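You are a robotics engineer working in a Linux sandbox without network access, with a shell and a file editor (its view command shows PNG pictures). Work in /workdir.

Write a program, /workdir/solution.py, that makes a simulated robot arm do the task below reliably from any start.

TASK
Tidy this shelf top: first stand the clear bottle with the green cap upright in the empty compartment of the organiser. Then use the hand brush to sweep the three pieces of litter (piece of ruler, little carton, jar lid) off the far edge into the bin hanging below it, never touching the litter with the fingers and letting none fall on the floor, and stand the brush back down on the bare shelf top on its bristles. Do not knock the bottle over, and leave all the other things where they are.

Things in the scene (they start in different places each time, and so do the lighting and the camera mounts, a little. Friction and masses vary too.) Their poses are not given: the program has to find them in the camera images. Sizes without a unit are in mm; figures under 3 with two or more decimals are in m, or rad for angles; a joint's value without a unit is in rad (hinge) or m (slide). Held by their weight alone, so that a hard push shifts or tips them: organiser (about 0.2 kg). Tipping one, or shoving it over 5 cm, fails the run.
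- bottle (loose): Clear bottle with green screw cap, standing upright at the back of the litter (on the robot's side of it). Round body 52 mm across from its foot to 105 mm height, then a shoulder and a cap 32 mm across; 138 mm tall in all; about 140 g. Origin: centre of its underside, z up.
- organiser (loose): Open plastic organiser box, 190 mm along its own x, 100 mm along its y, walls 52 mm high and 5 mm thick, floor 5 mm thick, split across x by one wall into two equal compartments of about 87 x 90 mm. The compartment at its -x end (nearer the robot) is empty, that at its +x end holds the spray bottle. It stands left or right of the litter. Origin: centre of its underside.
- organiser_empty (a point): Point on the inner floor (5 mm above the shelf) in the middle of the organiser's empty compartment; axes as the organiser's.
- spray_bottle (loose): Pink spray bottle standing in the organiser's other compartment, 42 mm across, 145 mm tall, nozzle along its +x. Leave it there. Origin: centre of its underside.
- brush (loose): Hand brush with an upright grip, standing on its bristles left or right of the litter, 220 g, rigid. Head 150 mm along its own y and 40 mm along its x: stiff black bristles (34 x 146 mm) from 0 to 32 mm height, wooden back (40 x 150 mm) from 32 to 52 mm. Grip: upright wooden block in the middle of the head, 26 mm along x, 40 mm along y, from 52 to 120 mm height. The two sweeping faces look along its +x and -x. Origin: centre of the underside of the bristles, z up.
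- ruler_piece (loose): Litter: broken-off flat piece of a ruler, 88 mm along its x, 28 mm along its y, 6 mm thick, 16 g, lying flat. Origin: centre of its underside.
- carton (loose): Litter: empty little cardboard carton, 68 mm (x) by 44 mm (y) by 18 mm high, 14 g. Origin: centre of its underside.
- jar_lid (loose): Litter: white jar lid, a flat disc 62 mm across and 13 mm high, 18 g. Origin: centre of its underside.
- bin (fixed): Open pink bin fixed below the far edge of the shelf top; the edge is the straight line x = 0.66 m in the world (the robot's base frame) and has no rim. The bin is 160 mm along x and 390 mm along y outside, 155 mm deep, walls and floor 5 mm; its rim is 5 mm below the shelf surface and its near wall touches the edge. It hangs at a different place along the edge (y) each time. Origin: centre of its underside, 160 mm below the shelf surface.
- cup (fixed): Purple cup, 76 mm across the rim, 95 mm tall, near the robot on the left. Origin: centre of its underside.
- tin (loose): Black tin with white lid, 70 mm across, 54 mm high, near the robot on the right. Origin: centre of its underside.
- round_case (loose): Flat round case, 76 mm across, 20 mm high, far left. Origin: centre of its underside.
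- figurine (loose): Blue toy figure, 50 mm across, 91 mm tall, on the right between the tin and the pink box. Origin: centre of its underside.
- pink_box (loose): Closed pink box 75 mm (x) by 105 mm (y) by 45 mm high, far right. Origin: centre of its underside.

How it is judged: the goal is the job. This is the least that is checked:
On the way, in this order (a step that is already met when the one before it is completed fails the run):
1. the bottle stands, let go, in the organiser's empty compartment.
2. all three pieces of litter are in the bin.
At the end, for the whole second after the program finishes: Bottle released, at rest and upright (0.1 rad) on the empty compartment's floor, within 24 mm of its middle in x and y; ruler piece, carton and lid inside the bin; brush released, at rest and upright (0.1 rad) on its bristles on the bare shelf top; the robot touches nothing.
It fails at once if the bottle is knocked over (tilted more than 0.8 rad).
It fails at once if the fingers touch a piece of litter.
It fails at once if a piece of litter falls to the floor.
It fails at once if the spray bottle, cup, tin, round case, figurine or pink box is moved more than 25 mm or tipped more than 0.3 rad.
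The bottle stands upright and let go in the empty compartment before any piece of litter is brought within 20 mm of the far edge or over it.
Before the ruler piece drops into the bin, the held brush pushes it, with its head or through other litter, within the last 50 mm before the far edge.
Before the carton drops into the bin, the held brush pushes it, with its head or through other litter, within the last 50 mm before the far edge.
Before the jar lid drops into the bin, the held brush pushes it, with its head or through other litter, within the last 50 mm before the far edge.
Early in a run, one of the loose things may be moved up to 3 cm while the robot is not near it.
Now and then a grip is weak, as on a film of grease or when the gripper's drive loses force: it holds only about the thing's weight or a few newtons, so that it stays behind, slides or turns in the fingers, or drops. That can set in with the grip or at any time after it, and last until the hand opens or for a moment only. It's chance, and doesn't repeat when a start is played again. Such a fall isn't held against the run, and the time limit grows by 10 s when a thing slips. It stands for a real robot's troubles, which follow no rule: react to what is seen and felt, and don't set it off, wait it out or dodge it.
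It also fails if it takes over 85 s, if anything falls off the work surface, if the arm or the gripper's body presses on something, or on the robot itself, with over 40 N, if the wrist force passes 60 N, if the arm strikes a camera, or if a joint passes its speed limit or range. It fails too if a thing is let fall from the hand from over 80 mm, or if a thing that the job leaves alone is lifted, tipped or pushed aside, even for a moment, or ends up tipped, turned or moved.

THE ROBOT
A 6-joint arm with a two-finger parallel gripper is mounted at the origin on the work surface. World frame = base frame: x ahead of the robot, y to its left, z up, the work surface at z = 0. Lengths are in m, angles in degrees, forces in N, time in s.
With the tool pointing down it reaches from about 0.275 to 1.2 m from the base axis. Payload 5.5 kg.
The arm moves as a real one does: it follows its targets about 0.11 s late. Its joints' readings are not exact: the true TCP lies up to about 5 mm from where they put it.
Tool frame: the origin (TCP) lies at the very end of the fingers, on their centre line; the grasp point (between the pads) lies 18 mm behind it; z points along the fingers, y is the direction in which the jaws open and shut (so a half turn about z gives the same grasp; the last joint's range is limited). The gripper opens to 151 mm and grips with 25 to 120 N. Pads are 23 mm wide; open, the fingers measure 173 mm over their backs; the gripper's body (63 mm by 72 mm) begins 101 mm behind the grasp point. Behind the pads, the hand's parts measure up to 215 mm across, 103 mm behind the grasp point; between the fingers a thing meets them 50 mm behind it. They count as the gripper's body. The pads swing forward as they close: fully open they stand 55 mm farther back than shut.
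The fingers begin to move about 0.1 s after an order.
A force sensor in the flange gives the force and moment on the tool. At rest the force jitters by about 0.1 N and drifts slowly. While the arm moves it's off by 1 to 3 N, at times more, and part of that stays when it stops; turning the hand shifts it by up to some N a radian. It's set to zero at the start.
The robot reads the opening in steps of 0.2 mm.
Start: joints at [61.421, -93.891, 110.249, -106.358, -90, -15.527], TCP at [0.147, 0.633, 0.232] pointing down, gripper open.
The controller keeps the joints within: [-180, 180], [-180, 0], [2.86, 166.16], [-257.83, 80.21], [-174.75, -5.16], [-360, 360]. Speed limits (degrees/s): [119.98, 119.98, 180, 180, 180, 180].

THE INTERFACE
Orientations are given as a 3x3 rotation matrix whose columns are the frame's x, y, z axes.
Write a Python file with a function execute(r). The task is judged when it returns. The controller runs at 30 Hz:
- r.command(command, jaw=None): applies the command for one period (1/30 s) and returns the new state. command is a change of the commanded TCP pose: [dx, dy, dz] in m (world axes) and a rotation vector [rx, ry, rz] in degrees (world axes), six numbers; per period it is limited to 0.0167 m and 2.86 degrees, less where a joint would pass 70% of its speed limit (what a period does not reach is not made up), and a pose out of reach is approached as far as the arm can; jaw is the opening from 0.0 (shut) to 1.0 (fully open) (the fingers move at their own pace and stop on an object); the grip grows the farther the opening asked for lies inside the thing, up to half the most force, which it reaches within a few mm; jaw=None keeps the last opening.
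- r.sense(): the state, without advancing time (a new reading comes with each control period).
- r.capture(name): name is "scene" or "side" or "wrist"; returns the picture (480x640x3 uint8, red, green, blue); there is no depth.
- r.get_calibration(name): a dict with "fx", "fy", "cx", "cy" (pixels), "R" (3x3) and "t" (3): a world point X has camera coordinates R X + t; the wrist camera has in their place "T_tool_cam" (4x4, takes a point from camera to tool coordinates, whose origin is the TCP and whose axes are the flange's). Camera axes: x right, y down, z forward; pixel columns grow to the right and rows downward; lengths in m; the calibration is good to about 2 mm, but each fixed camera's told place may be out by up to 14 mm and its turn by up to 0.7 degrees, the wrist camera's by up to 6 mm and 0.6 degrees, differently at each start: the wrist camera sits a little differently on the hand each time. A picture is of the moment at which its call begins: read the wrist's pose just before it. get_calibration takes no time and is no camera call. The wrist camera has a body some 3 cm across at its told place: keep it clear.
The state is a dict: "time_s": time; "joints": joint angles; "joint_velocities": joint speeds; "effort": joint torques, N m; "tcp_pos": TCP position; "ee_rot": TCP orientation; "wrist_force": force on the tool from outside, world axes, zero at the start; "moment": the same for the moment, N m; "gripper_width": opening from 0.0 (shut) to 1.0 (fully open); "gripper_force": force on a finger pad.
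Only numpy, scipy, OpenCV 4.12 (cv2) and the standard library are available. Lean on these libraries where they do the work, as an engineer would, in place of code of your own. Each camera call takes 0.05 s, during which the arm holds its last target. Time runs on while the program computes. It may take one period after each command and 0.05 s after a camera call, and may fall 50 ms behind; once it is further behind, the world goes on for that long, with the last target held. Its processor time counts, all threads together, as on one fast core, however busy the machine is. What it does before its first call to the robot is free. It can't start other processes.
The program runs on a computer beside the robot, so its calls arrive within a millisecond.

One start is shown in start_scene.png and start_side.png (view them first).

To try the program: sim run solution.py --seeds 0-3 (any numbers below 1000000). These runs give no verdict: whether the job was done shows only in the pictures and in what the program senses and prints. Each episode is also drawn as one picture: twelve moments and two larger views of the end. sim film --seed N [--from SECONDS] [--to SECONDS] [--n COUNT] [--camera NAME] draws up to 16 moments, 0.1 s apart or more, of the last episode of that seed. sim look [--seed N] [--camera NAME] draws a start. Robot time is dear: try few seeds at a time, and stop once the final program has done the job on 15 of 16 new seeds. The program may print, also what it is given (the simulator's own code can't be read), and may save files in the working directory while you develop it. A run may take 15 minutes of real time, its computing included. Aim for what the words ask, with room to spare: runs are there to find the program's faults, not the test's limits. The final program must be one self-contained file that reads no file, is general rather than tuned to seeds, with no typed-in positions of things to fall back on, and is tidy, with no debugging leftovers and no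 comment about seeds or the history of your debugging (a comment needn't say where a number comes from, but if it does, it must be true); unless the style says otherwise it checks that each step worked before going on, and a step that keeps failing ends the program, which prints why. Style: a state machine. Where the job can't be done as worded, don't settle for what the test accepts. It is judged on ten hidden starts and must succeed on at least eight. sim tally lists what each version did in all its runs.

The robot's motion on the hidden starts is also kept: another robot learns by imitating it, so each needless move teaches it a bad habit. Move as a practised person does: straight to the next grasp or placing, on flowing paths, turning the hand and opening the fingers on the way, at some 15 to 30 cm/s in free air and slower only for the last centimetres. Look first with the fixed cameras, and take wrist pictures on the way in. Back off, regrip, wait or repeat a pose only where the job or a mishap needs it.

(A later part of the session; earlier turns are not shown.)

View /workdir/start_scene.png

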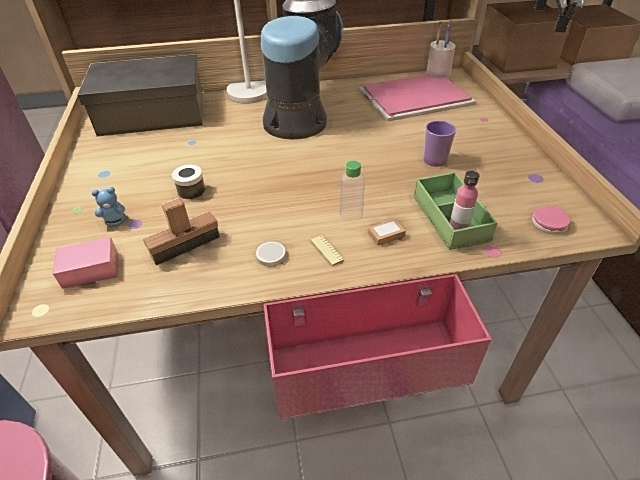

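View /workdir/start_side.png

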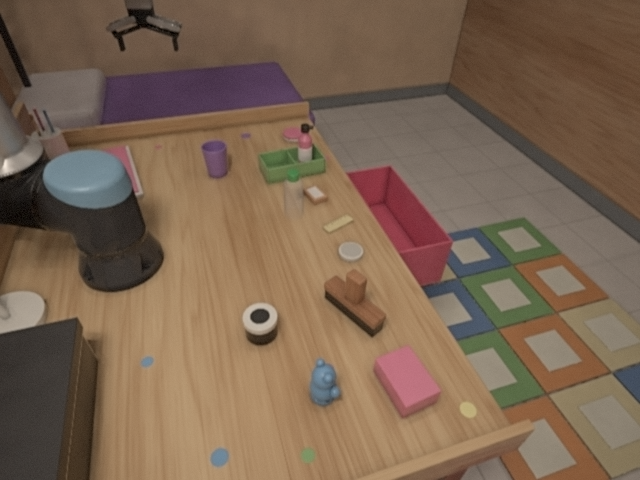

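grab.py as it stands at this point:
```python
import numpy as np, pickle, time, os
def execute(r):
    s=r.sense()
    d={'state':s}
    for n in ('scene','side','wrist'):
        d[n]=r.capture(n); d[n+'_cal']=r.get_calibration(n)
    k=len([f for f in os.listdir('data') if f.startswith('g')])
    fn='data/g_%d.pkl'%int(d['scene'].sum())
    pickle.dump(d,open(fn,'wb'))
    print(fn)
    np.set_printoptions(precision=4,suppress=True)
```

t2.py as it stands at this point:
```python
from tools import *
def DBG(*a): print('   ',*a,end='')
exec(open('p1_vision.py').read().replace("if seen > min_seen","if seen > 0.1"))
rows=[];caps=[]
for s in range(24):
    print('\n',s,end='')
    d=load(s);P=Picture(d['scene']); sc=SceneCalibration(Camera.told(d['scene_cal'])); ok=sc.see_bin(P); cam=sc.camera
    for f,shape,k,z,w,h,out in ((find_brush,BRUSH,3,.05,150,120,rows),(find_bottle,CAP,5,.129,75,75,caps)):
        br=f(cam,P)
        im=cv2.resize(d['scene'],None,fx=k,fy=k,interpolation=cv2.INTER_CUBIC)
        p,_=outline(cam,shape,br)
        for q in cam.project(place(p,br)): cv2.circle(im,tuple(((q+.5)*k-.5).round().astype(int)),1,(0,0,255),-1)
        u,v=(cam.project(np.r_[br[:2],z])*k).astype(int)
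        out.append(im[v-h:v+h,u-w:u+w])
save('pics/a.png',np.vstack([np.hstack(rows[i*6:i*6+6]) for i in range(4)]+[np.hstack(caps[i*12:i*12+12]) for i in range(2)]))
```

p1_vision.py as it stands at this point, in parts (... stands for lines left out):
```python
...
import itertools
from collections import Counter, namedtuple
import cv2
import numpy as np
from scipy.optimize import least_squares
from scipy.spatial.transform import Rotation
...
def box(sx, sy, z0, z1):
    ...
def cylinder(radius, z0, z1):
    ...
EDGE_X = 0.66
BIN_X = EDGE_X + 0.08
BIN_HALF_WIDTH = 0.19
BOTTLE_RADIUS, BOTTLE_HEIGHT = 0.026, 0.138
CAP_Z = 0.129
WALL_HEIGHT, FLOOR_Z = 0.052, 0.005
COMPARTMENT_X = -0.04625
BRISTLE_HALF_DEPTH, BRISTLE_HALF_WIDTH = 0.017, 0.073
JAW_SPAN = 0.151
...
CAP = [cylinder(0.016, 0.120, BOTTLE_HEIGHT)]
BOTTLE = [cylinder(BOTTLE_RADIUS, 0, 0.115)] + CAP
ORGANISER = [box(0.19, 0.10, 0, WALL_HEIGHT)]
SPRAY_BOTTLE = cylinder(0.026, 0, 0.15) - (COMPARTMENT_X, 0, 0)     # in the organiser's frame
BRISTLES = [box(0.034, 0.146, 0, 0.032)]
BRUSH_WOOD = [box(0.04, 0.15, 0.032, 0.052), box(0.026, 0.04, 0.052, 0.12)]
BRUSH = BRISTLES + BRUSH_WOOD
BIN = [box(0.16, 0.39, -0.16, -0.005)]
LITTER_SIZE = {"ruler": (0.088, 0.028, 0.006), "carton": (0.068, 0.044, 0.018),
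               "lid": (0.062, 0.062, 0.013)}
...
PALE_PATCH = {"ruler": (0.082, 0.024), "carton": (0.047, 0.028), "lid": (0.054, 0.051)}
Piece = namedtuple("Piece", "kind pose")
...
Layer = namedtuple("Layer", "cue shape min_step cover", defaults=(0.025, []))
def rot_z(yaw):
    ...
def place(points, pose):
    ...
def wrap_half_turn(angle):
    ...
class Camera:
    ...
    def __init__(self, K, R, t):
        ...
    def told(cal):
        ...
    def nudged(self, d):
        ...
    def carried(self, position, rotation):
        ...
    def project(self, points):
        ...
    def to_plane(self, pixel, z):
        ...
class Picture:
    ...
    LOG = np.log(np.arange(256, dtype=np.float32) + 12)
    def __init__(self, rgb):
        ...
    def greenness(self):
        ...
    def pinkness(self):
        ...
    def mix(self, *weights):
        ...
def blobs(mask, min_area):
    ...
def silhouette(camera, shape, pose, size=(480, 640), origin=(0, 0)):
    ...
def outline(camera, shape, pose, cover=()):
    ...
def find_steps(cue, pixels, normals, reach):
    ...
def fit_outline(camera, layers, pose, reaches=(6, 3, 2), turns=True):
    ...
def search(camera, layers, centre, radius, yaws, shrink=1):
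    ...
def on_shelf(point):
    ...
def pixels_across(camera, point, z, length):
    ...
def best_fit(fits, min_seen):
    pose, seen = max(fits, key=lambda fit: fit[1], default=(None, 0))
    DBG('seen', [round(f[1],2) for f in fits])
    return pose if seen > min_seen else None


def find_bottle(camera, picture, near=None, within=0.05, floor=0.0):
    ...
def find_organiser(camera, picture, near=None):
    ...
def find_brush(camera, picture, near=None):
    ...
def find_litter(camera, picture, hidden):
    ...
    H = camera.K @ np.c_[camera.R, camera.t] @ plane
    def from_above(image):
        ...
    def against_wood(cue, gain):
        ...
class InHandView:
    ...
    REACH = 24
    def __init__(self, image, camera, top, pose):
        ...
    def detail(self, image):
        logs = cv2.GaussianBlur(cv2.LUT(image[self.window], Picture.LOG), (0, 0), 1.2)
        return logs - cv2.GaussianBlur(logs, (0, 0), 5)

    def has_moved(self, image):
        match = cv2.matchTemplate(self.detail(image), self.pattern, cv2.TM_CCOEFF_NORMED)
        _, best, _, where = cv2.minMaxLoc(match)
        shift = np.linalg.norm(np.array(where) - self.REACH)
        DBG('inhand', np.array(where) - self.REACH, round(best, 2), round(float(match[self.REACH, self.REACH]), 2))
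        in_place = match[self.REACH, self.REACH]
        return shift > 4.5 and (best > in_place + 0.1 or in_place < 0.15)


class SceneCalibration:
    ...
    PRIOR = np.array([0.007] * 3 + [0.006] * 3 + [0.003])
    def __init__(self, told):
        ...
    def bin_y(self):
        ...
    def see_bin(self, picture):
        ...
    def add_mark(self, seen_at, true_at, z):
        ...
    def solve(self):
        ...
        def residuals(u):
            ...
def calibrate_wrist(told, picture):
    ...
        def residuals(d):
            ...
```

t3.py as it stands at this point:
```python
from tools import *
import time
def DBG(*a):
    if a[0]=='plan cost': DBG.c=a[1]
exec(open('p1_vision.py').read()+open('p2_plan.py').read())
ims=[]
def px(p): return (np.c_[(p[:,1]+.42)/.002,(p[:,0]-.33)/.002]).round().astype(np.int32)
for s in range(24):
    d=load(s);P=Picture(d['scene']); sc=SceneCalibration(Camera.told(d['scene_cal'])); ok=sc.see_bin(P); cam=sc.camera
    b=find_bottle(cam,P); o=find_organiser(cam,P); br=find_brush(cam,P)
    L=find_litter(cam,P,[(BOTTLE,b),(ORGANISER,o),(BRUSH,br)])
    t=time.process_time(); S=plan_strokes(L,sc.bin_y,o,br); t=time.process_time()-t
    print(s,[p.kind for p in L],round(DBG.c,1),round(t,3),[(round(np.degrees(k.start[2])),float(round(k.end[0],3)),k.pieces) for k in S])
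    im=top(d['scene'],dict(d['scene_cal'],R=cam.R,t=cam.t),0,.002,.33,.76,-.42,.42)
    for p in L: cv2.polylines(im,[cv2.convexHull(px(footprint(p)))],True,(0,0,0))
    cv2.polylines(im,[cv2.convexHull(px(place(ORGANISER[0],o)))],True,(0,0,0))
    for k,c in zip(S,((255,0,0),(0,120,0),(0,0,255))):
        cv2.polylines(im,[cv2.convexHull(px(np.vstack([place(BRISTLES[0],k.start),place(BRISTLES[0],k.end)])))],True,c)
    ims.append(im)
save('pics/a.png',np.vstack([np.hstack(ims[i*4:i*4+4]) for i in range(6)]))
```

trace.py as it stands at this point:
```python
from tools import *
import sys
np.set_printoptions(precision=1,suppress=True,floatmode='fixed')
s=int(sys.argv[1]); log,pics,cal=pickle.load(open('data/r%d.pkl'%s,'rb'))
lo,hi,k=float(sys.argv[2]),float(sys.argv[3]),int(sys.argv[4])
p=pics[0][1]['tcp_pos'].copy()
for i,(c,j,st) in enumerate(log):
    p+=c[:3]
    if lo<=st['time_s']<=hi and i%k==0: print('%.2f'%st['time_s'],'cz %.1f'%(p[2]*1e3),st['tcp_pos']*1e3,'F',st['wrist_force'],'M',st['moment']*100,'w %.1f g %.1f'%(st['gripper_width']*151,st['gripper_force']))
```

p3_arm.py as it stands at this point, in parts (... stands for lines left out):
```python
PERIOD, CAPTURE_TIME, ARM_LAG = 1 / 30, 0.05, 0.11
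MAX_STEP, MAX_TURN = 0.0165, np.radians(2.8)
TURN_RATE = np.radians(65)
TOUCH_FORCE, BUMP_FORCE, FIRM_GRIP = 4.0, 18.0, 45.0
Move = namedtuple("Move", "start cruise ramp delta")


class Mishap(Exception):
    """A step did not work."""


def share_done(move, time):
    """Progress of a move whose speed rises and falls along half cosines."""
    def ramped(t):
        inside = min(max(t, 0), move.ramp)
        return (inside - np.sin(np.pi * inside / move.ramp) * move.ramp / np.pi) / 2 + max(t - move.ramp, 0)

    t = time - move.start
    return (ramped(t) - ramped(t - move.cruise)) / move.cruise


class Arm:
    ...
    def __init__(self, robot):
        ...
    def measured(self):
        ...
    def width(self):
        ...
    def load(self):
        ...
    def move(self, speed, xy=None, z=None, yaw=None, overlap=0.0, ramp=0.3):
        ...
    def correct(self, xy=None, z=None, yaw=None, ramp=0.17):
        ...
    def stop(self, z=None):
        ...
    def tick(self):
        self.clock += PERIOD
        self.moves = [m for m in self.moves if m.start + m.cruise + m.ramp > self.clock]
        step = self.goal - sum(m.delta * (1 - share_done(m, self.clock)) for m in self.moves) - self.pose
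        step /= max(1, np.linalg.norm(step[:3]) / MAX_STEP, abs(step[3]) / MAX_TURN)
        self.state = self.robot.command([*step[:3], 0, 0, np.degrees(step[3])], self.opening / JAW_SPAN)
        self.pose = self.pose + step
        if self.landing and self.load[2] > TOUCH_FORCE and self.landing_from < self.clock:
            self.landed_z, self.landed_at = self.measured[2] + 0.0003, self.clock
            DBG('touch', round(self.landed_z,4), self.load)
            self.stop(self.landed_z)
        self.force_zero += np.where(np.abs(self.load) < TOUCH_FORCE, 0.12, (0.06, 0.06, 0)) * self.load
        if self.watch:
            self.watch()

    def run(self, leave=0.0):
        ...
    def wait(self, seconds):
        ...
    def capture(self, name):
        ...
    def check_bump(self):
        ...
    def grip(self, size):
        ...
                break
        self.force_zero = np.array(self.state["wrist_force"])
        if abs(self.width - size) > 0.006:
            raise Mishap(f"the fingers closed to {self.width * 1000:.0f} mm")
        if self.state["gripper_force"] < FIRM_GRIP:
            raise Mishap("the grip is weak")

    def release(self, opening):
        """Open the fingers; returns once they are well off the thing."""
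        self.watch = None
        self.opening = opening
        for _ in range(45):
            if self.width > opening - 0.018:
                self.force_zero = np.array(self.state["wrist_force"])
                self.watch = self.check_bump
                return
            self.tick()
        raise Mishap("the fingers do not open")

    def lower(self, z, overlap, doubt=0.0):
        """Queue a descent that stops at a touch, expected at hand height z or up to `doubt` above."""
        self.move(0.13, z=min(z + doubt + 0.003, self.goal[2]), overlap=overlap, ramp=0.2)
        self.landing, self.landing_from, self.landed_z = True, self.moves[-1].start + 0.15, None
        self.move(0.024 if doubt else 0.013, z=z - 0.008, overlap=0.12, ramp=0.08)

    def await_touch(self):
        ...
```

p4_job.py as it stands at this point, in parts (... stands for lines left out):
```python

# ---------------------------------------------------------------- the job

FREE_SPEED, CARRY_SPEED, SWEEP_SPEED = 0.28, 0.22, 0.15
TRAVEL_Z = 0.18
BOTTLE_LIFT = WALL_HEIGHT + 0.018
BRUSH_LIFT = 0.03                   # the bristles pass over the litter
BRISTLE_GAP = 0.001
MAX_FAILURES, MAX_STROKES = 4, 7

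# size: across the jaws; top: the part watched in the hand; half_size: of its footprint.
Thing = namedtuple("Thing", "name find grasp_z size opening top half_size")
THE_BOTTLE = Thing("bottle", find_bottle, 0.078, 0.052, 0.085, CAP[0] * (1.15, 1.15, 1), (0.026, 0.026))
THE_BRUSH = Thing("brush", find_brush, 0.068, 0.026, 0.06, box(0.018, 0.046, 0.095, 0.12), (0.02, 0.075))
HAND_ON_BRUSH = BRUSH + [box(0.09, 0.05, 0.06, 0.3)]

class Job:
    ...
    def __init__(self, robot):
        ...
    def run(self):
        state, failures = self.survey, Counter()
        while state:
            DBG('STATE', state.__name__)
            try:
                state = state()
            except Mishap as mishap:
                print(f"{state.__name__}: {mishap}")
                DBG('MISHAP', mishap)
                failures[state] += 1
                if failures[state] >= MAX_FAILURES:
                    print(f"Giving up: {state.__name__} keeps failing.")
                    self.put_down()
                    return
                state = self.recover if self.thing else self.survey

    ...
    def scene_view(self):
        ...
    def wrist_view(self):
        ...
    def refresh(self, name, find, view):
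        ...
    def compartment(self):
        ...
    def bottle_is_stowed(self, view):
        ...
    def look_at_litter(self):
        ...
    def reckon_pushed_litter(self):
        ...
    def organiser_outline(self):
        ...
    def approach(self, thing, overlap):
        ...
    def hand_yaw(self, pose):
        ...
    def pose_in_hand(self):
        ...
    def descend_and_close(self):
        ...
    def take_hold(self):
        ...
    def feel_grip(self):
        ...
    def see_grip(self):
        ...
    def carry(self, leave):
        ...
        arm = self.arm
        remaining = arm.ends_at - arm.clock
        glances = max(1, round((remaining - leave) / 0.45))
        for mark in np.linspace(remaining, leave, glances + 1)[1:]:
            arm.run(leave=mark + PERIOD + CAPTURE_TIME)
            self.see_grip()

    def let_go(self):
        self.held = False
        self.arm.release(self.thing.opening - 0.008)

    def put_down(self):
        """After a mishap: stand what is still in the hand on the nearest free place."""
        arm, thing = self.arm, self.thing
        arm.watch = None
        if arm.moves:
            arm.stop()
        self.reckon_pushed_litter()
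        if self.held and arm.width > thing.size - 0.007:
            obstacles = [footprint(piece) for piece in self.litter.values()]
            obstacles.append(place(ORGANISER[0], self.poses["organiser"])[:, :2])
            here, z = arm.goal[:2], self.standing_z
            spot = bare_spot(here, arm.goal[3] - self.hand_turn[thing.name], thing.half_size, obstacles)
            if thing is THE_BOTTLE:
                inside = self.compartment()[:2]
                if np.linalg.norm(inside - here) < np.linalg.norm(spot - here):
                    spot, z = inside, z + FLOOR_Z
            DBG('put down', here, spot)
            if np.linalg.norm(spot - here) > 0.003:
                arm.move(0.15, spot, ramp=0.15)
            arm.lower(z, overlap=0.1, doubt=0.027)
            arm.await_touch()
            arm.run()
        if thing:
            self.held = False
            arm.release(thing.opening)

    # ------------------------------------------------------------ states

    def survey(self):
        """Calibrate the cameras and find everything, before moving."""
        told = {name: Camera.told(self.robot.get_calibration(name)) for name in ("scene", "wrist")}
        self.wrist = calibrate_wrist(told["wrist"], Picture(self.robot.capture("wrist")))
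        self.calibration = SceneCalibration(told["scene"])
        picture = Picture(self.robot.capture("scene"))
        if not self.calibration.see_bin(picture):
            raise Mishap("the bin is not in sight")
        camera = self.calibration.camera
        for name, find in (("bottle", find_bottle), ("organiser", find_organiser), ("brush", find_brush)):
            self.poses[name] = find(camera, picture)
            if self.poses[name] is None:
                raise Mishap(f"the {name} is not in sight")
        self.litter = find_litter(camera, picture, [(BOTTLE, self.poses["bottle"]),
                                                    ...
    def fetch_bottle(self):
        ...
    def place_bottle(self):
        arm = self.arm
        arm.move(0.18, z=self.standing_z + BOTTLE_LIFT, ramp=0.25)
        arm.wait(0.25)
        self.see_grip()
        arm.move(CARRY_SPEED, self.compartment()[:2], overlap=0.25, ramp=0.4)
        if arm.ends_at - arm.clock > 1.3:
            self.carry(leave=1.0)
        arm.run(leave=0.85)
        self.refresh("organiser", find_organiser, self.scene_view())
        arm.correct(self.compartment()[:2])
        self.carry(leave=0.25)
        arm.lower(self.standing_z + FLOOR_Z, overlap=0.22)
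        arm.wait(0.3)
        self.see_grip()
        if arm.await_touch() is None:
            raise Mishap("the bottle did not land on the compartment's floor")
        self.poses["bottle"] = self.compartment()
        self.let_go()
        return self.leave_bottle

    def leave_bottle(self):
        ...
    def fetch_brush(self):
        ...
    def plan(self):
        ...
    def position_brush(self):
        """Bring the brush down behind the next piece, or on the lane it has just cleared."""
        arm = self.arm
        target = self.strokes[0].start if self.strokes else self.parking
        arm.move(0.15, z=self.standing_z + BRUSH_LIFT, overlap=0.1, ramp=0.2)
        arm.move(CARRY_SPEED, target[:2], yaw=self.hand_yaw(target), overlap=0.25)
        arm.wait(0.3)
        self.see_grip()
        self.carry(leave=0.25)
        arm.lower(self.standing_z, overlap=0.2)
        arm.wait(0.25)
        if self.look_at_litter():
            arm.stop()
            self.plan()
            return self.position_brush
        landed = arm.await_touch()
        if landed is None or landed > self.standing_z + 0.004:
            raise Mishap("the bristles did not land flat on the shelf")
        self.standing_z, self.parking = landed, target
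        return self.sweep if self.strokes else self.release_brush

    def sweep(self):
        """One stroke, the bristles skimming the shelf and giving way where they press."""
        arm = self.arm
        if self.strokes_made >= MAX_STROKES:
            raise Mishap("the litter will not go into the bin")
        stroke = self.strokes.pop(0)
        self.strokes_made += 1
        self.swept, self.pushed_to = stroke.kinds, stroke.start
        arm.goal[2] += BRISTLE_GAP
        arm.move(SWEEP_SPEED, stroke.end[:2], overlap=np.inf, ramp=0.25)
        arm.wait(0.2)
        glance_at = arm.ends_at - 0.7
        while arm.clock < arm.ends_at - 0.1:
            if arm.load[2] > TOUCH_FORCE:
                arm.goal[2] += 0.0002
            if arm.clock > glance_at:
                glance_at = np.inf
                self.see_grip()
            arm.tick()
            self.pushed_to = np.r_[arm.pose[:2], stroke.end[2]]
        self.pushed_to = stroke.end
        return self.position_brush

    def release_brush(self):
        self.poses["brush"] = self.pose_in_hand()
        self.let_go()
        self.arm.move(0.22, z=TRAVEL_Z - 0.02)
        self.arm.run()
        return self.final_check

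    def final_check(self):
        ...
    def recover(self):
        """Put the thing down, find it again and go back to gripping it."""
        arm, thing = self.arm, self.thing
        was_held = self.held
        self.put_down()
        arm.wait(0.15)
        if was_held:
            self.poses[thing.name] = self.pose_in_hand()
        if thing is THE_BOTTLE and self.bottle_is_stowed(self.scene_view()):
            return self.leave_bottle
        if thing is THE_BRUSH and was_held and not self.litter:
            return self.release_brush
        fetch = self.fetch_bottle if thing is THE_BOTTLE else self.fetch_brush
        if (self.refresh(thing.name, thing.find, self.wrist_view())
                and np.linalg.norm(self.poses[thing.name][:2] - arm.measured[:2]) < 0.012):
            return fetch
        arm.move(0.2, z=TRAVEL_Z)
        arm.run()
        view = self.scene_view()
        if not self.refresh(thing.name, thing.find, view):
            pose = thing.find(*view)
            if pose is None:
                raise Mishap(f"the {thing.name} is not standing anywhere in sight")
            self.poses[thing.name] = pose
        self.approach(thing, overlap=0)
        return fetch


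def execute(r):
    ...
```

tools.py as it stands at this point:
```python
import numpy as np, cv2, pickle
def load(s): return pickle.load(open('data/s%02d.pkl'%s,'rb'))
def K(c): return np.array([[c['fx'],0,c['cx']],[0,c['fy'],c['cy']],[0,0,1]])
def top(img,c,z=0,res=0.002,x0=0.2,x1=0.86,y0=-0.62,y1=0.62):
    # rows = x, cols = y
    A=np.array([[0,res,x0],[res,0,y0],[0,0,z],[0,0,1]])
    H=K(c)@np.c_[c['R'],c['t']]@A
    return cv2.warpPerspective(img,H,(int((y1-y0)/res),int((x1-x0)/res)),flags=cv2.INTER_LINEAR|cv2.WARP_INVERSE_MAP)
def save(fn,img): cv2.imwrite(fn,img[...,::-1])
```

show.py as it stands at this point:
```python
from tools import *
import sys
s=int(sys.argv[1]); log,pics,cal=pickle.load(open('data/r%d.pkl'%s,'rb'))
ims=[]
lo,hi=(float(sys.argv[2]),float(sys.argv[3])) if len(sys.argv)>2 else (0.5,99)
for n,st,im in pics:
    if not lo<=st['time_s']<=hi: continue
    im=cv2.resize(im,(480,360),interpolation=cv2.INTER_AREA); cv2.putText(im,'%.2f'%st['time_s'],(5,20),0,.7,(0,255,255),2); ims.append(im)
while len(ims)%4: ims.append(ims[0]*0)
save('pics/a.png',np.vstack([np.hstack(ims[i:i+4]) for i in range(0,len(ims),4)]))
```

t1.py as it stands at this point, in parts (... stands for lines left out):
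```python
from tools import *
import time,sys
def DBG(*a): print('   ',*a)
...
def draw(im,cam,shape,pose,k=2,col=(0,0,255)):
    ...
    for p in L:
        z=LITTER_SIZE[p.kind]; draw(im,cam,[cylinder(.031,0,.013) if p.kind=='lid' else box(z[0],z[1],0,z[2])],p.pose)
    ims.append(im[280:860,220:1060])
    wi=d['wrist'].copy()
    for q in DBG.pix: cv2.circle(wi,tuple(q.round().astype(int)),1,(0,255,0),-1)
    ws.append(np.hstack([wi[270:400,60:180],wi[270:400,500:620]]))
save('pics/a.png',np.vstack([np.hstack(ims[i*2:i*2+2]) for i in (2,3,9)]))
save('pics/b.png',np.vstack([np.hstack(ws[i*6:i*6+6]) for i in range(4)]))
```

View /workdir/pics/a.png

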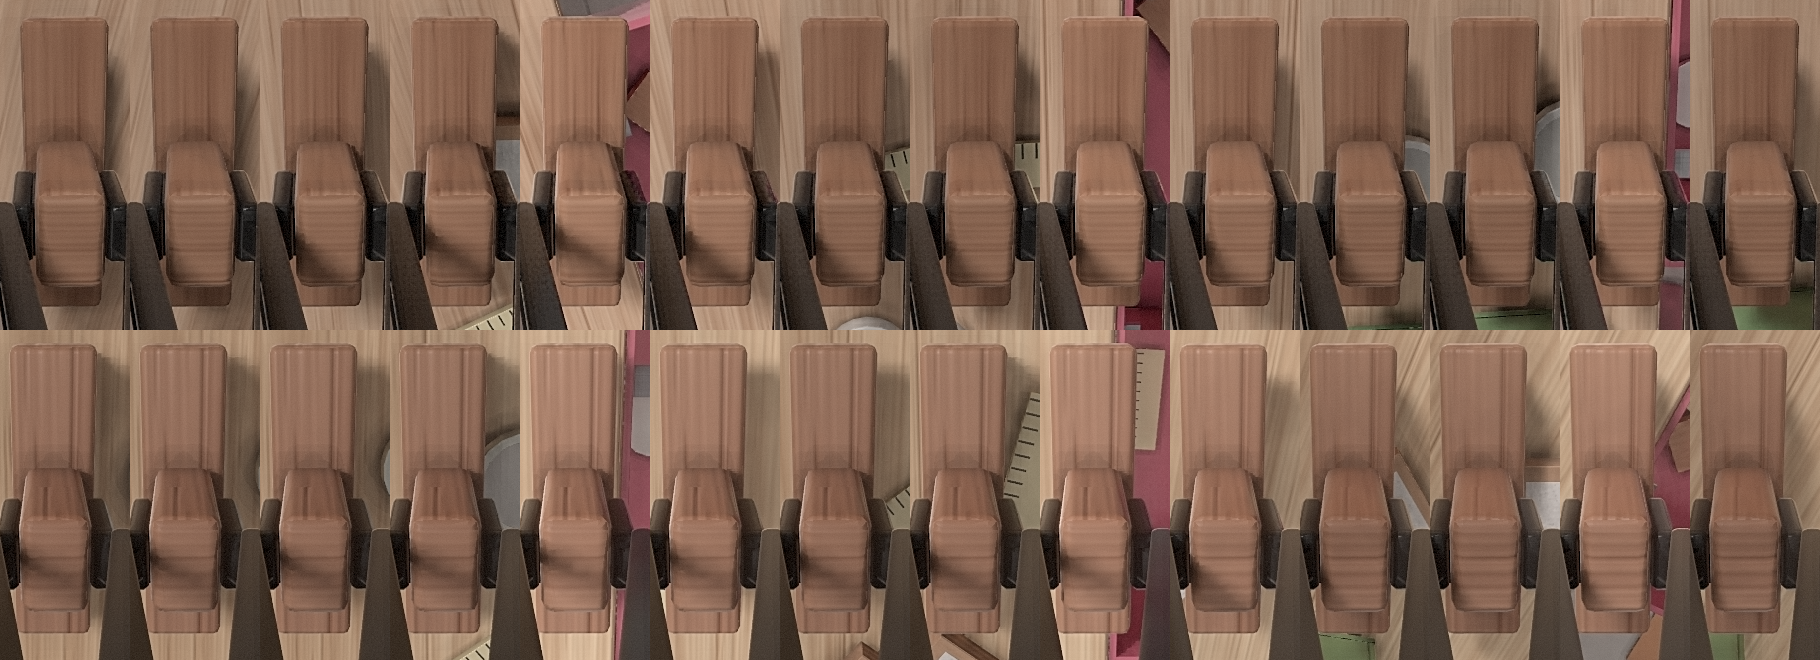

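```bash
cd /workdir; python3 - <<'E'
def sub(s,a,b):
    assert a in s, a
    return s.replace(a,b)
s=open('p1_vision.py').read()
s=sub(s,'''        logs = cv2.GaussianBlur(cv2.LUT(image[self.window], Picture.LOG), (0, 0), 1.2)
        return logs - cv2.GaussianBlur(logs, (0, 0), 5)''','''        """Fine edges and grain only, evened out, so that passing shadows do not count."""
        logs = cv2.GaussianBlur(cv2.LUT(image[self.window], Picture.LOG), (0, 0), 1.0)
        return np.tanh((logs - cv2.GaussianBlur(logs, (0, 0), 1.6)) / 0.015)''')
open('p1_vision.py','w').write(s)
E
cat > t5.py <<'E'
from tools import *
import sys
out=[]
def DBG(*a):
    if a[0]=='inhand': out.append('%d,%d:%.2f/%.2f'%(*a[1],a[2],a[3]))
exec(''.join(open(f).read() for f in ('p1_vision.py','p2_plan.py','p3_arm.py','p4_job.py')))
for s in map(int,sys.argv[1:]):
    log,pics,cal=pickle.load(open('data/r%d.pkl'%s,'rb'))
    w=calibrate_wrist(Camera.told(cal['wrist']),Picture(pics[0][2])); ref=None; prev=False
    for n,st,im in pics:
        if n!='wrist': continue
        held=st['gripper_force']>10
        if held and not prev:
            th=THE_BOTTLE if st['gripper_width']>.25 else THE_BRUSH
            R=st['ee_rot']; yaw=np.arctan2(R[1,0],R[0,0])+(np.pi/2 if th is THE_BRUSH else 0)
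            ref=InHandView(im,w.carried(st['tcp_pos'],R),th.top,(*st['tcp_pos'][:2],yaw)); print('\n',s,th.name,end=' ')
        elif ref and (held or prev):
            m=ref.has_moved(im); print(('' if held else '[open z%.0f]'%(st['tcp_pos'][2]*1e3))+out[-1]+('*' if m else ''),end=' ')
        prev=held
E
python3 t5.py 0 1 2 3
```

```text

 0 bottle 0,0:0.78/0.78 0,0:0.76/0.76 0,0:0.72/0.72 0,0:0.59/0.59 0,0:0.62/0.62 [open z180]-4,4:0.08/-0.06* 
 0 brush 0,0:0.93/0.93 0,0:0.73/0.73 0,0:0.69/0.69 -1,0:0.69/0.68 0,0:0.69/0.69 0,0:0.81/0.81 0,0:0.85/0.85 0,0:0.81/0.81 0,0:0.84/0.84 0,0:0.86/0.86 0,0:0.86/0.86 0,0:0.83/0.83 0,0:0.86/0.86 
 1 bottle 0,0:0.75/0.75 0,0:0.71/0.71 0,0:0.68/0.68 0,0:0.54/0.54 [open z180]-23,-9:0.07/-0.01* 
 1 brush 0,0:0.93/0.93 [open z70]-2,-1:0.84/0.34 
 1 brush 0,0:0.92/0.92 0,0:0.92/0.92 [open z60]-1,11:0.59/0.22* 
 1 brush 0,0:0.92/0.92 0,0:0.92/0.92 0,0:0.90/0.90 0,0:0.89/0.89 0,0:0.92/0.92 0,0:0.90/0.90 0,0:0.89/0.89 0,0:0.91/0.91 0,0:0.82/0.82 0,0:0.73/0.73 0,0:0.71/0.71 0,0:0.73/0.73 0,-1:0.69/0.68 
 2 bottle 0,0:0.82/0.82 0,0:0.76/0.76 0,0:0.76/0.76 0,0:0.69/0.69 0,0:0.67/0.67 [open z180]11,-10:0.07/0.00* 
 2 brush 0,0:0.96/0.96 0,0:0.94/0.94 0,0:0.93/0.93 -1,0:0.92/0.92 0,0:0.93/0.93 0,0:0.93/0.93 0,0:0.93/0.93 0,0:0.92/0.92 0,0:0.91/0.91 0,0:0.91/0.91 0,0:0.90/0.90 0,0:0.89/0.89 0,0:0.89/0.89 
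 3 bottle 0,0:0.78/0.78 0,0:0.75/0.75 0,0:0.67/0.67 0,0:0.65/0.65 [open z180]-22,-24:0.07/0.03* 
 3 brush 0,0:0.89/0.89 0,0:0.82/0.82 0,0:0.79/0.79 0,0:0.83/0.83 0,0:0.78/0.78 0,0:0.72/0.72 0,0:0.71/0.71 0,0:0.76/0.76 0,0:0.81/0.81 0,0:0.84/0.84 0,0:0.83/0.83 0,0:0.82/0.82 0,0:0.84/0.84 0,0:0.84/0.84
```

```bash
cd /workdir; python3 - <<'E'
def sub(s,a,b):
    assert a in s, a
    return s.replace(a,b)
s=open('p1_vision.py').read()
s=sub(s,"in_place = match[self.REACH, self.REACH]\n        return shift > 4.5 and (best > in_place + 0.1 or in_place < 0.15)","return shift > 4.5 or best < 0.25")
open('p1_vision.py','w').write(s)

s=open('p3_arm.py').read()
s=sub(s,"        self.force_zero += np.where(np.abs(self.load) < TOUCH_FORCE, 0.12, (0.06, 0.06, 0)) * self.load\n","        if self.load[2] < TOUCH_FORCE:\n            self.force_zero += 0.1 * self.load\n")
s=sub(s,"z + doubt + 0.003","z + doubt + 0.002")
s=sub(s,"0.024 if doubt else 0.013, z=z - 0.008","0.024 if doubt else 0.012, z=z - 0.006")
s=sub(s,'''    def release(self, opening):
        """Open the fingers; returns once they are well off the thing."""''','''    def release(self, size, opening):
        """Open the fingers; returns once they are well off a thing of this size."""''')
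s=sub(s,"self.width > opening - 0.018","self.width > size + 0.006")
s=sub(s,'''def share_done''','''class DeadEnd(Mishap):
    """Trying again will not help."""


def share_done''')
open('p3_arm.py','w').write(s)

s=open('p4_job.py').read()
s=sub(s,"MAX_FAILURES, MAX_STROKES = 4, 7","MAX_FAILURES, MAX_STROKES = 5, 9")
s=sub(s,'''                if failures[state] >= MAX_FAILURES:
                    print(f"Giving up: {state.__name__} keeps failing.")
                    self.put_down()
                    return''','''                if failures[state] >= MAX_FAILURES or isinstance(mishap, DeadEnd):
                    print(f"Giving up: {state.__name__} keeps failing.")
                    if self.held:
                        self.put_down()
                        self.rise()
                    return''')
s=sub(s,'raise Mishap("the litter will not','raise DeadEnd("the litter will not')
a=s.index("    def let_go"); b=s.index("    # ------------------------------------------------------------ states")
s=s[:a]+'''    def let_go(self):
        self.held = False
        self.arm.release(self.thing.size, self.thing.opening)

    def rise(self):
        self.arm.move(0.24, z=TRAVEL_Z)
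        self.arm.run()

    def put_down(self):
        """After a mishap: stand what is still in the hand on the nearest free place."""
        arm, thing = self.arm, self.thing
        arm.watch = None
        if arm.moves:
            arm.stop()
        self.reckon_pushed_litter()
        if self.held and arm.width > thing.size - 0.007:
            obstacles = [footprint(piece) for piece in self.litter.values()]
            obstacles.append(place(ORGANISER[0], self.poses["organiser"])[:, :2])
            here = arm.goal[:2]
            spot = bare_spot(here, self.pose_in_hand()[2], thing.half_size, obstacles)
            inside = self.compartment()[:2]
            into_organiser = thing is THE_BOTTLE and np.linalg.norm(inside - here) < np.linalg.norm(spot - here)
            DBG('put down', here, spot, into_organiser)
            if not (into_organiser and self.stand_at(inside, self.standing_z + FLOOR_Z)):
                self.stand_at(spot, self.standing_z)
        self.let_go()

    def stand_at(self, spot, z):
        """Lower a thing that may have slid down; False, and up again, if it lands far too high."""
        arm = self.arm
        if np.linalg.norm(spot - arm.goal[:2]) > 0.002:
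            arm.move(0.15, spot, ramp=0.15)
        arm.lower(z, overlap=0.1, doubt=MAX_SLIDE)
        landed = arm.await_touch()
        blocked = landed is not None and landed > z + MAX_SLIDE + 0.01
        if blocked:
            arm.move(0.1, z=landed + 0.015)
            arm.run()
        return not blocked

'''+s[b:]
s=sub(s,"BRISTLE_GAP = 0.001\n","BRISTLE_GAP = 0.001\nMAX_SLIDE = 0.027                   # how far a thing can slide down and still be held\n")
s=sub(s,'''        if arm.await_touch() is None:
''','''        landed = arm.await_touch()
        if landed is None or landed > self.standing_z + FLOOR_Z + 0.005:
''')
s=sub(s,'''        self.arm.move(0.22, z=TRAVEL_Z - 0.02)
        self.arm.run()
''','''        self.rise()
''')
s=sub(s,'''        arm.move(0.2, z=TRAVEL_Z)
        arm.run()
        view =''','''        self.rise()
        view =''')
open('p4_job.py','w').write(s)
E
sim run grab.py --seeds 24-63 > g.log; python3 - <<'E'
import re,os
t=open('g.log').read()
for s,f in re.findall(r'seed (\d+):.*?(data/g_\d+.pkl)',t,re.S): os.rename(f,'data/s%02d.pkl'%int(s))
E
cat > t6.py <<'E'
from tools import *
L_=[]
def DBG(*a): L_.append(a)
exec(open('p1_vision.py').read()+open('p2_plan.py').read())
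for s in range(64):
    L_.clear()
    d=load(s);P=Picture(d['scene']); sc=SceneCalibration(Camera.told(d['scene_cal'])); ok=sc.see_bin(P); cam=sc.camera
    calibrate_wrist(Camera.told(d['wrist_cal']),Picture(d['wrist']))
    b=find_bottle(cam,P); o=find_organiser(cam,P); br=find_brush(cam,P)
    if any(v is None for v in (b,o,br)): print(s,'FAIL',L_); continue
    L=find_litter(cam,P,[(BOTTLE,b),(ORGANISER+[SPRAY_BOTTLE],o),(BRUSH,br)])
    S=plan_strokes(list(L.values()),sc.bin_y,o,br)
    print(s,ok,len(L),'w',L_[0][1],'g',L_[1][1],'seen',[max(a[1]) for a in L_ if a[0]=='seen'],[a[0][0]+a[2][9:13] for a in L_ if len(a)==4],'cost %.1f'%L_[-1][1],'biny %.3f'%sc.bin_y,[round(np.degrees(k.start[2])) for k in S],'same side' if o[1]*br[1]>0 else '')
E
python3 t6.py
```

```text
0 True 3 w 0.94 g [0.64] seen [1.0, 0.97, 0.81] ['l0.15', 'r0.11', 'c0.16'] cost 4.9 biny -0.030 [-18, 0, 0] 
1 True 3 w 0.92 g [0.8] seen [1.0, 1.0, 0.76] ['l0.11', 'r0.09', 'c0.13'] cost 5.2 biny 0.054 [0, 0, 30] 
2 True 3 w 0.93 g [0.75] seen [1.0, 0.9, 0.88] ['l0.15', 'r0.13', 'c0.18'] cost 5.1 biny -0.015 [-15, 0, 0] 
3 True 3 w 0.92 g [0.85] seen [1.0, 0.89, 0.88] ['l0.12', 'r0.08', 'c0.13'] cost 5.5 biny -0.030 [-2, 0, -22] 
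4 True 3 w 0.4 g [0.73, 0.66] seen [1.0, 0.91, 0.77] ['l0.12', 'r0.09', 'c0.14'] cost 4.8 biny 0.001 [0, 0, 0] 
5 True 3 w 0.86 g [0.83] seen [1.0, 0.88, 0.75] ['l0.09', 'r0.10', 'c0.11'] cost 5.3 biny 0.031 [28, 0, 0] 
6 True 3 w 0.93 g [0.63] seen [0.89, 1.0, 0.83] ['l0.12', 'r0.09', 'c0.14'] cost 4.8 biny -0.019 [-7, 0, 7] 
7 True 3 w 0.92 g [0.74, 0.93] seen [1.0, 0.72, 0.91] ['l0.16', 'r0.11', 'c0.16'] cost 5.5 biny 0.052 [30, 0, 0] 
8 True 3 w 0.93 g [0.74] seen [1.0, 0.88, 0.65] ['l0.10', 'r0.10', 'c0.15'] cost 5.1 biny 0.054 [30, 0, 0] 
9 True 3 w 0.94 g [0.8] seen [1.0, 1.0, 0.67] ['l0.11', 'r0.11', 'c0.19'] cost 4.8 biny -0.020 [-5, 0, 0] 
10 True 3 w 0.93 g [0.43] seen [1.0, 1.0, 0.66] ['l0.14', 'r0.11', 'c0.12'] cost 4.8 biny -0.025 [-15, 0, 0] 
11 True 3 w 0.93 g [0.73] seen [1.0, 0.89, 0.78] ['l0.10', 'r0.09', 'c0.10'] cost 4.7 biny -0.009 [5, 0, -7] 
12 True 3 w 0.94 g [0.89] seen [1.0, 0.96, 0.97] ['l0.15', 'r0.13', 'c0.16'] cost 5.0 biny 0.055 [0, 0, 18] 
13 True 3 w 0.9 g [0.82] seen [1.0, 0.9, 0.76] ['l0.14', 'r0.13', 'c0.14'] cost 5.0 biny 0.045 [22, 0, 0] 
14 True 3 w 0.93 g [0.9] seen [1.0, 0.9, 0.98] ['l0.12', 'r0.11', 'c0.14'] cost 4.8 biny -0.010 [-2, 0, -2] 
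15 True 3 w 0.94 g [0.89] seen [1.0, 0.9, 0.77] ['l0.14', 'r0.13', 'c0.16'] cost 5.1 biny 0.038 [20, 0, 0] 
16 True 3 w 0.97 g [0.81] seen [1.0, 0.89, 0.66] ['l0.13', 'r0.11', 'c0.16'] cost 5.0 biny 0.001 [0, 0, -18] 
17 True 3 w 0.93 g [0.86] seen [1.0, 0.9, 0.8] ['l0.14', 'r0.11', 'c0.17'] cost 6.4 biny -0.038 [0, 0, -28] 
18 True 3 w 0.94 g [0.72] seen [0.92, 0.95, 0.76] ['l0.12', 'r0.10', 'c0.10'] cost 5.0 biny 0.031 [0, -2, 18] 
19 True 3 w 0.94 g [0.87] seen [1.0, 0.91, 0.79] ['l0.16', 'r0.13', 'c0.17'] cost 5.9 biny 0.056 [0, 32, 0] 
20 True 3 w 0.92 g [0.85, 0.08] seen [1.0, 0.86, 0.8] ['l0.12', 'r0.11', 'c0.15'] cost 4.8 biny -0.011 [-2, 0, 0] 
21 True 3 w 0.93 g [0.81] seen [1.0, 0.85, 0.88] ['l0.15', 'r0.12', 'c0.18'] cost 4.8 biny 0.008 [5, 0, 0] 
22 True 3 w 0.92 g [0.87] seen [1.0, 0.85, 0.86] ['l0.10', 'r0.08', 'c0.14'] cost 5.0 biny -0.029 [0, 0, -15] 
23 True 3 w 0.93 g [0.89] seen [1.0, 0.91, 0.76] ['l0.12', 'r0.10', 'c0.15'] cost 5.5 biny 0.021 [0, 15, 0] 
24 True 3 w 0.86 g [0.87] seen [1.0, 0.92, 0.98] ['l0.12', 'r0.08', 'c0.14'] cost 4.9 biny -0.005 [0, 0, -15] 
25 True 3 w 0.96 g [0.84] seen [1.0, 0.91, 0.9] ['l0.16', 'r0.12', 'c0.14'] cost 5.4 biny -0.063 [0, 0, -25] 
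26 True 3 w 0.93 g [0.72] seen [1.0, 0.9, 0.68] ['l0.14', 'r0.11', 'c0.14'] cost 5.0 biny -0.022 [-10, 0, -7] 
27 True 3 w 0.92 g [0.95] seen [1.0, 0.78, 0.93] ['l0.14', 'r0.11', 'c0.15'] cost 4.8 biny -0.014 [0, -2, -7] 
28 True 3 w 0.92 g [0.85] seen [1.0, 0.9, 0.88] ['l0.12', 'r0.07', 'c0.14'] cost 4.9 biny 0.059 [18, 0, 0] 
29 True 3 w 0.93 g [0.8] seen [1.0, 0.89, 0.98] ['l0.13', 'r0.11', 'c0.17'] cost 4.8 biny -0.008 [5, 0, 0] 
30 True 3 w 0.93 g [0.82] seen [1.0, 0.83, 0.91] ['l0.13', 'r0.11', 'c0.15'] cost 4.9 biny -0.003 [-2, 0, 5] 
31 True 3 w 0.89 g [0.63] seen [1.0, 0.98, 0.74] ['l0.11', 'r0.09', 'c0.14', 'c0.06'] cost 5.1 biny -0.058 [0, 0, -28] 
32 True 3 w 0.88 g [0.87] seen [1.0, 1.0, 0.78] ['l0.11', 'r0.09', 'c0.14'] cost 4.8 biny 0.008 [0, 0, 0] 
33 True 3 w 0.89 g [0.68] seen [1.0, 1.0, 0.97] ['l0.14', 'r0.11', 'c0.14'] cost 4.9 biny 0.005 [-2, 0, 18] 
34 True 2 w 0.94 g [0.82] seen [1.0, 0.91, 0.98] ['l0.13', 'r0.10', 'c0.15'] cost 3.5 biny 0.041 [-2, 0] 
35 True 3 w 0.46 g [0.75] seen [0.95, 0.73, 0.86] ['l0.12', 'r0.10', 'c0.15'] cost 4.8 biny -0.019 [0, 0, 12] 
36 True 3 w 0.92 g [0.9] seen [1.0, 0.77, 0.94] ['l0.15', 'r0.11', 'c0.17'] cost 4.8 biny -0.002 [-10, 0, 0] 
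37 True 3 w 0.58 g [0.67] seen [1.0, 0.96, 0.66] ['l0.11', 'r0.10', 'c0.12'] cost 4.8 biny 0.026 [0, 0, 7] 
38 True 3 w 0.97 g [0.91] seen [1.0, 1.0, 0.84] ['l0.14', 'r0.12', 'c0.17'] cost 4.9 biny -0.040 [-12, 0, 0] 
39 True 2 w 0.93 g [0.84] seen [1.0, 0.96, 0.97] ['l0.13', 'r0.12', 'c0.15'] cost 3.1 biny 0.008 [0, 0] 
40 True 3 w 0.58 g [0.8] seen [1.0, 0.88, 0.75] ['l0.14', 'r0.12', 'c0.15'] cost 4.8 biny 0.032 [7, 0, 0] 
41 True 3 w 0.93 g [0.91] seen [1.0, 0.78, 0.97] ['l0.16', 'r0.13', 'c0.16'] cost 4.9 biny 0.032 [0, 0, 10] 
42 True 3 w 0.94 g [0.94] seen [1.0, 0.91, 0.89] ['l0.14', 'r0.10', 'c0.15'] cost 4.9 biny -0.011 [0, 0, -2] 
43 True 3 w 0.89 g [0.49] seen [1.0, 1.0, 0.78] ['l0.14', 'r0.10', 'c0.13', 'r0.05'] cost 4.9 biny -0.049 [-22, -2, 0] 
44 True 3 w 0.9 g [0.83] seen [1.0, 0.79, 0.84] ['l0.11', 'r0.10', 'c0.15'] cost 5.0 biny -0.034 [0, 0, -15] 
45 FAIL [('wrist', np.float64(0.94), array([-0.6, -1.3, -4.5,  0.8,  0.7,  1.7])), ('capgreen', [0.72]), ('seen', [0.75]), ('seen', [0.9]), ('seen', [0.71, 0.75, 0.34, 0.31, 0.29, 0.22, 0.18])]
46 True 3 w 0.94 g [0.53, 0.14] seen [1.0, 0.95, 0.66] ['l0.07', 'r0.08', 'c0.08'] cost 4.9 biny -0.050 [-20, 0, 0] 
47 True 3 w 0.53 g [0.85] seen [1.0, 0.75, 0.93] ['l0.13', 'r0.09', 'c0.14'] cost 4.8 biny 0.026 [18, 0, 0] 
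48 True 3 w 0.85 g [0.89] seen [1.0, 0.9, 0.91] ['l0.11', 'r0.10', 'c0.14'] cost 4.9 biny -0.000 [0, 0, 0] 
49 True 3 w 0.88 g [0.9] seen [1.0, 1.0, 0.83] ['l0.13', 'r0.12', 'c0.14'] cost 5.0 biny 0.016 [0, 0, 20] 
50 True 3 w 0.94 g [0.66] seen [1.0, 0.83, 0.73] ['l0.09', 'r0.07', 'c0.12'] cost 5.0 biny 0.048 [0, 0, 15] 
51 True 3 w 0.38 g [0.73, 0.61] seen [1.0, 0.89, 0.79] ['l0.12', 'r0.08', 'c0.15'] cost 4.9 biny -0.031 [0, 0, -10] 
52 True 3 w 0.71 g [0.86, 0.15, 0.07, 0.14] seen [1.0, 0.79, 0.87] ['l0.12', 'r0.10', 'c0.15'] cost 4.8 biny 0.018 [0, 0, 0] 
53 True 3 w 0.92 g [0.93] seen [1.0, 0.91, 0.85] ['l0.14', 'r0.14', 'c0.15'] cost 4.7 biny 0.037 [18, 0, 0] 
54 True 3 w 0.49 g [0.87] seen [1.0, 0.91, 0.83] ['l0.12', 'r0.13', 'c0.13', 'c0.05'] cost 4.8 biny -0.002 [0, 0, 0] 
55 FAIL [('wrist', np.float64(0.92), array([ 0.5,  3. ,  2.3,  1.8, -0.1, -1.2])), ('capgreen', [0.74, 0.54]), ('seen', [0.4, 1.0]), ('seen', [0.63, 0.64, 0.16, 0.12, 0.27, 0.19, 0.19])]
56 True 3 w 0.9 g [0.72] seen [1.0, 1.0, 0.96] ['l0.13', 'r0.12', 'c0.13', 'r0.05'] cost 5.2 biny -0.056 [-32, 0, 0] 
57 True 3 w 0.93 g [0.79] seen [1.0, 0.84, 0.85] ['l0.13', 'r0.13', 'c0.16', 'r0.06'] cost 4.8 biny -0.005 [5, 0, 0] 
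58 True 1 w 0.92 g [0.82] seen [1.0, 0.84, 0.82] ['l0.10', 'r0.06', 'c0.11'] cost 1.7 biny 0.039 [28] 
59 True 3 w 0.88 g [0.92] seen [1.0, 0.9, 0.87] ['l0.14', 'r0.11', 'c0.14'] cost 5.0 biny 0.031 [0, 0, 20] 
60 True 3 w 0.86 g [0.59, 0.99] seen [1.0, 0.77, 0.72] ['l0.12', 'r0.10', 'c0.12'] cost 5.8 biny -0.056 [0, -35, 0] 
61 True 3 w 0.94 g [0.87] seen [1.0, 0.92, 0.96] ['l0.13', 'r0.12', 'c0.15'] cost 4.9 biny 0.034 [7, 0, 0] 
62 FAIL [('wrist', np.float64(0.94), array([ 0.4, -2.3, -1.4,  0.7,  0.6,  4.8])), ('capgreen', [0.57]), ('seen', [0.61]), ('seen', [0.91]), ('seen', [0.22, 0.27, 0.24, 0.21, 0.21, 0.77, 0.77])]
63 True 3 w 0.92 g [0.88] seen [1.0, 0.86, 0.85] ['l0.14', 'r0.11', 'c0.15'] cost 4.9 biny 0.055 [18, 0, 0]
```

```bash
cd /workdir; cat > t7.py <<'E'
from tools import *
L_=[]
def DBG(*a): L_.append(a)
exec(open('p1_vision.py').read().replace("if seen > min_seen","if seen > 0.1"))
ims=[];ws=[]
for s in (45,55,62,34,39,58,46,31):
    L_.clear()
    d=load(s);P=Picture(d['scene']); sc=SceneCalibration(Camera.told(d['scene_cal'])); ok=sc.see_bin(P); cam=sc.camera
    b=find_bottle(cam,P); o=find_organiser(cam,P); br=find_brush(cam,P)
    L=find_litter(cam,P,[(BOTTLE,b),(ORGANISER+[SPRAY_BOTTLE],o),(BRUSH,br)])
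    print(s,*[a for a in L_ if len(a)==4],sep='\n  ')
    k=2.4
    im=cv2.resize(d['scene'],None,fx=k,fy=k,interpolation=cv2.INTER_CUBIC)
    for sh,p in ((CAP,b),(ORGANISER,o),(BRUSH,br)):
        for q in cam.project(place(outline(cam,sh,p)[0],p)): cv2.circle(im,tuple(((q+.5)*k-.5).round().astype(int)),1,(0,0,255),-1)
    ims.append(im[340:740,280:1240])
for s in (4,35,51,54,47,37,40,52):
    d=load(s); calibrate_wrist(Camera.told(d['wrist_cal']),Picture(d['wrist'])); print(L_[-1])
    wi=d['wrist'].copy()
    for q in DBG.pix: cv2.circle(wi,tuple(q.round().astype(int)),1,(0,255,0),-1)
    ws.append(cv2.resize(np.hstack([wi[260:390,60:180],wi[260:390,500:620]]),None,fx=2,fy=2))
save('pics/a.png',np.vstack([np.hstack(ims[i*2:i*2+2]) for i in range(4)]))
save('pics/b.png',np.vstack([np.hstack(ws[i*4:i*4+4]) for i in range(2)]))
E
python3 t7.py
```

View /workdir/pics/a.png

View /workdir/pics/b.png

```text
45
  ('lid', array([0.551, 0.001]), 'contrast 0.11 blue 0.22 light 0.15 w 0.051 l 0.053', np.False_)
  ('ruler', array([0.533, 0.114]), 'contrast 0.12 blue 0.22 light 0.19 w 0.026 l 0.085', np.False_)
  ('carton', array([ 0.519, -0.131]), 'contrast 0.13 blue 0.22 light 0.21 w 0.028 l 0.048', np.False_)
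Traceback (most recent call last):
  File "/workdir/t7.py", line 10, in <module>
    L=find_litter(cam,P,[(BOTTLE,b),(ORGANISER+[SPRAY_BOTTLE],o),(BRUSH,br)])
  File "<string>", line 329, in find_litter
  File "<string>", line 329, in <genexpr>
  File "<string>", line 146, in silhouette
  File "<string>", line 65, in place
TypeError: 'NoneType' object is not subscriptable
```

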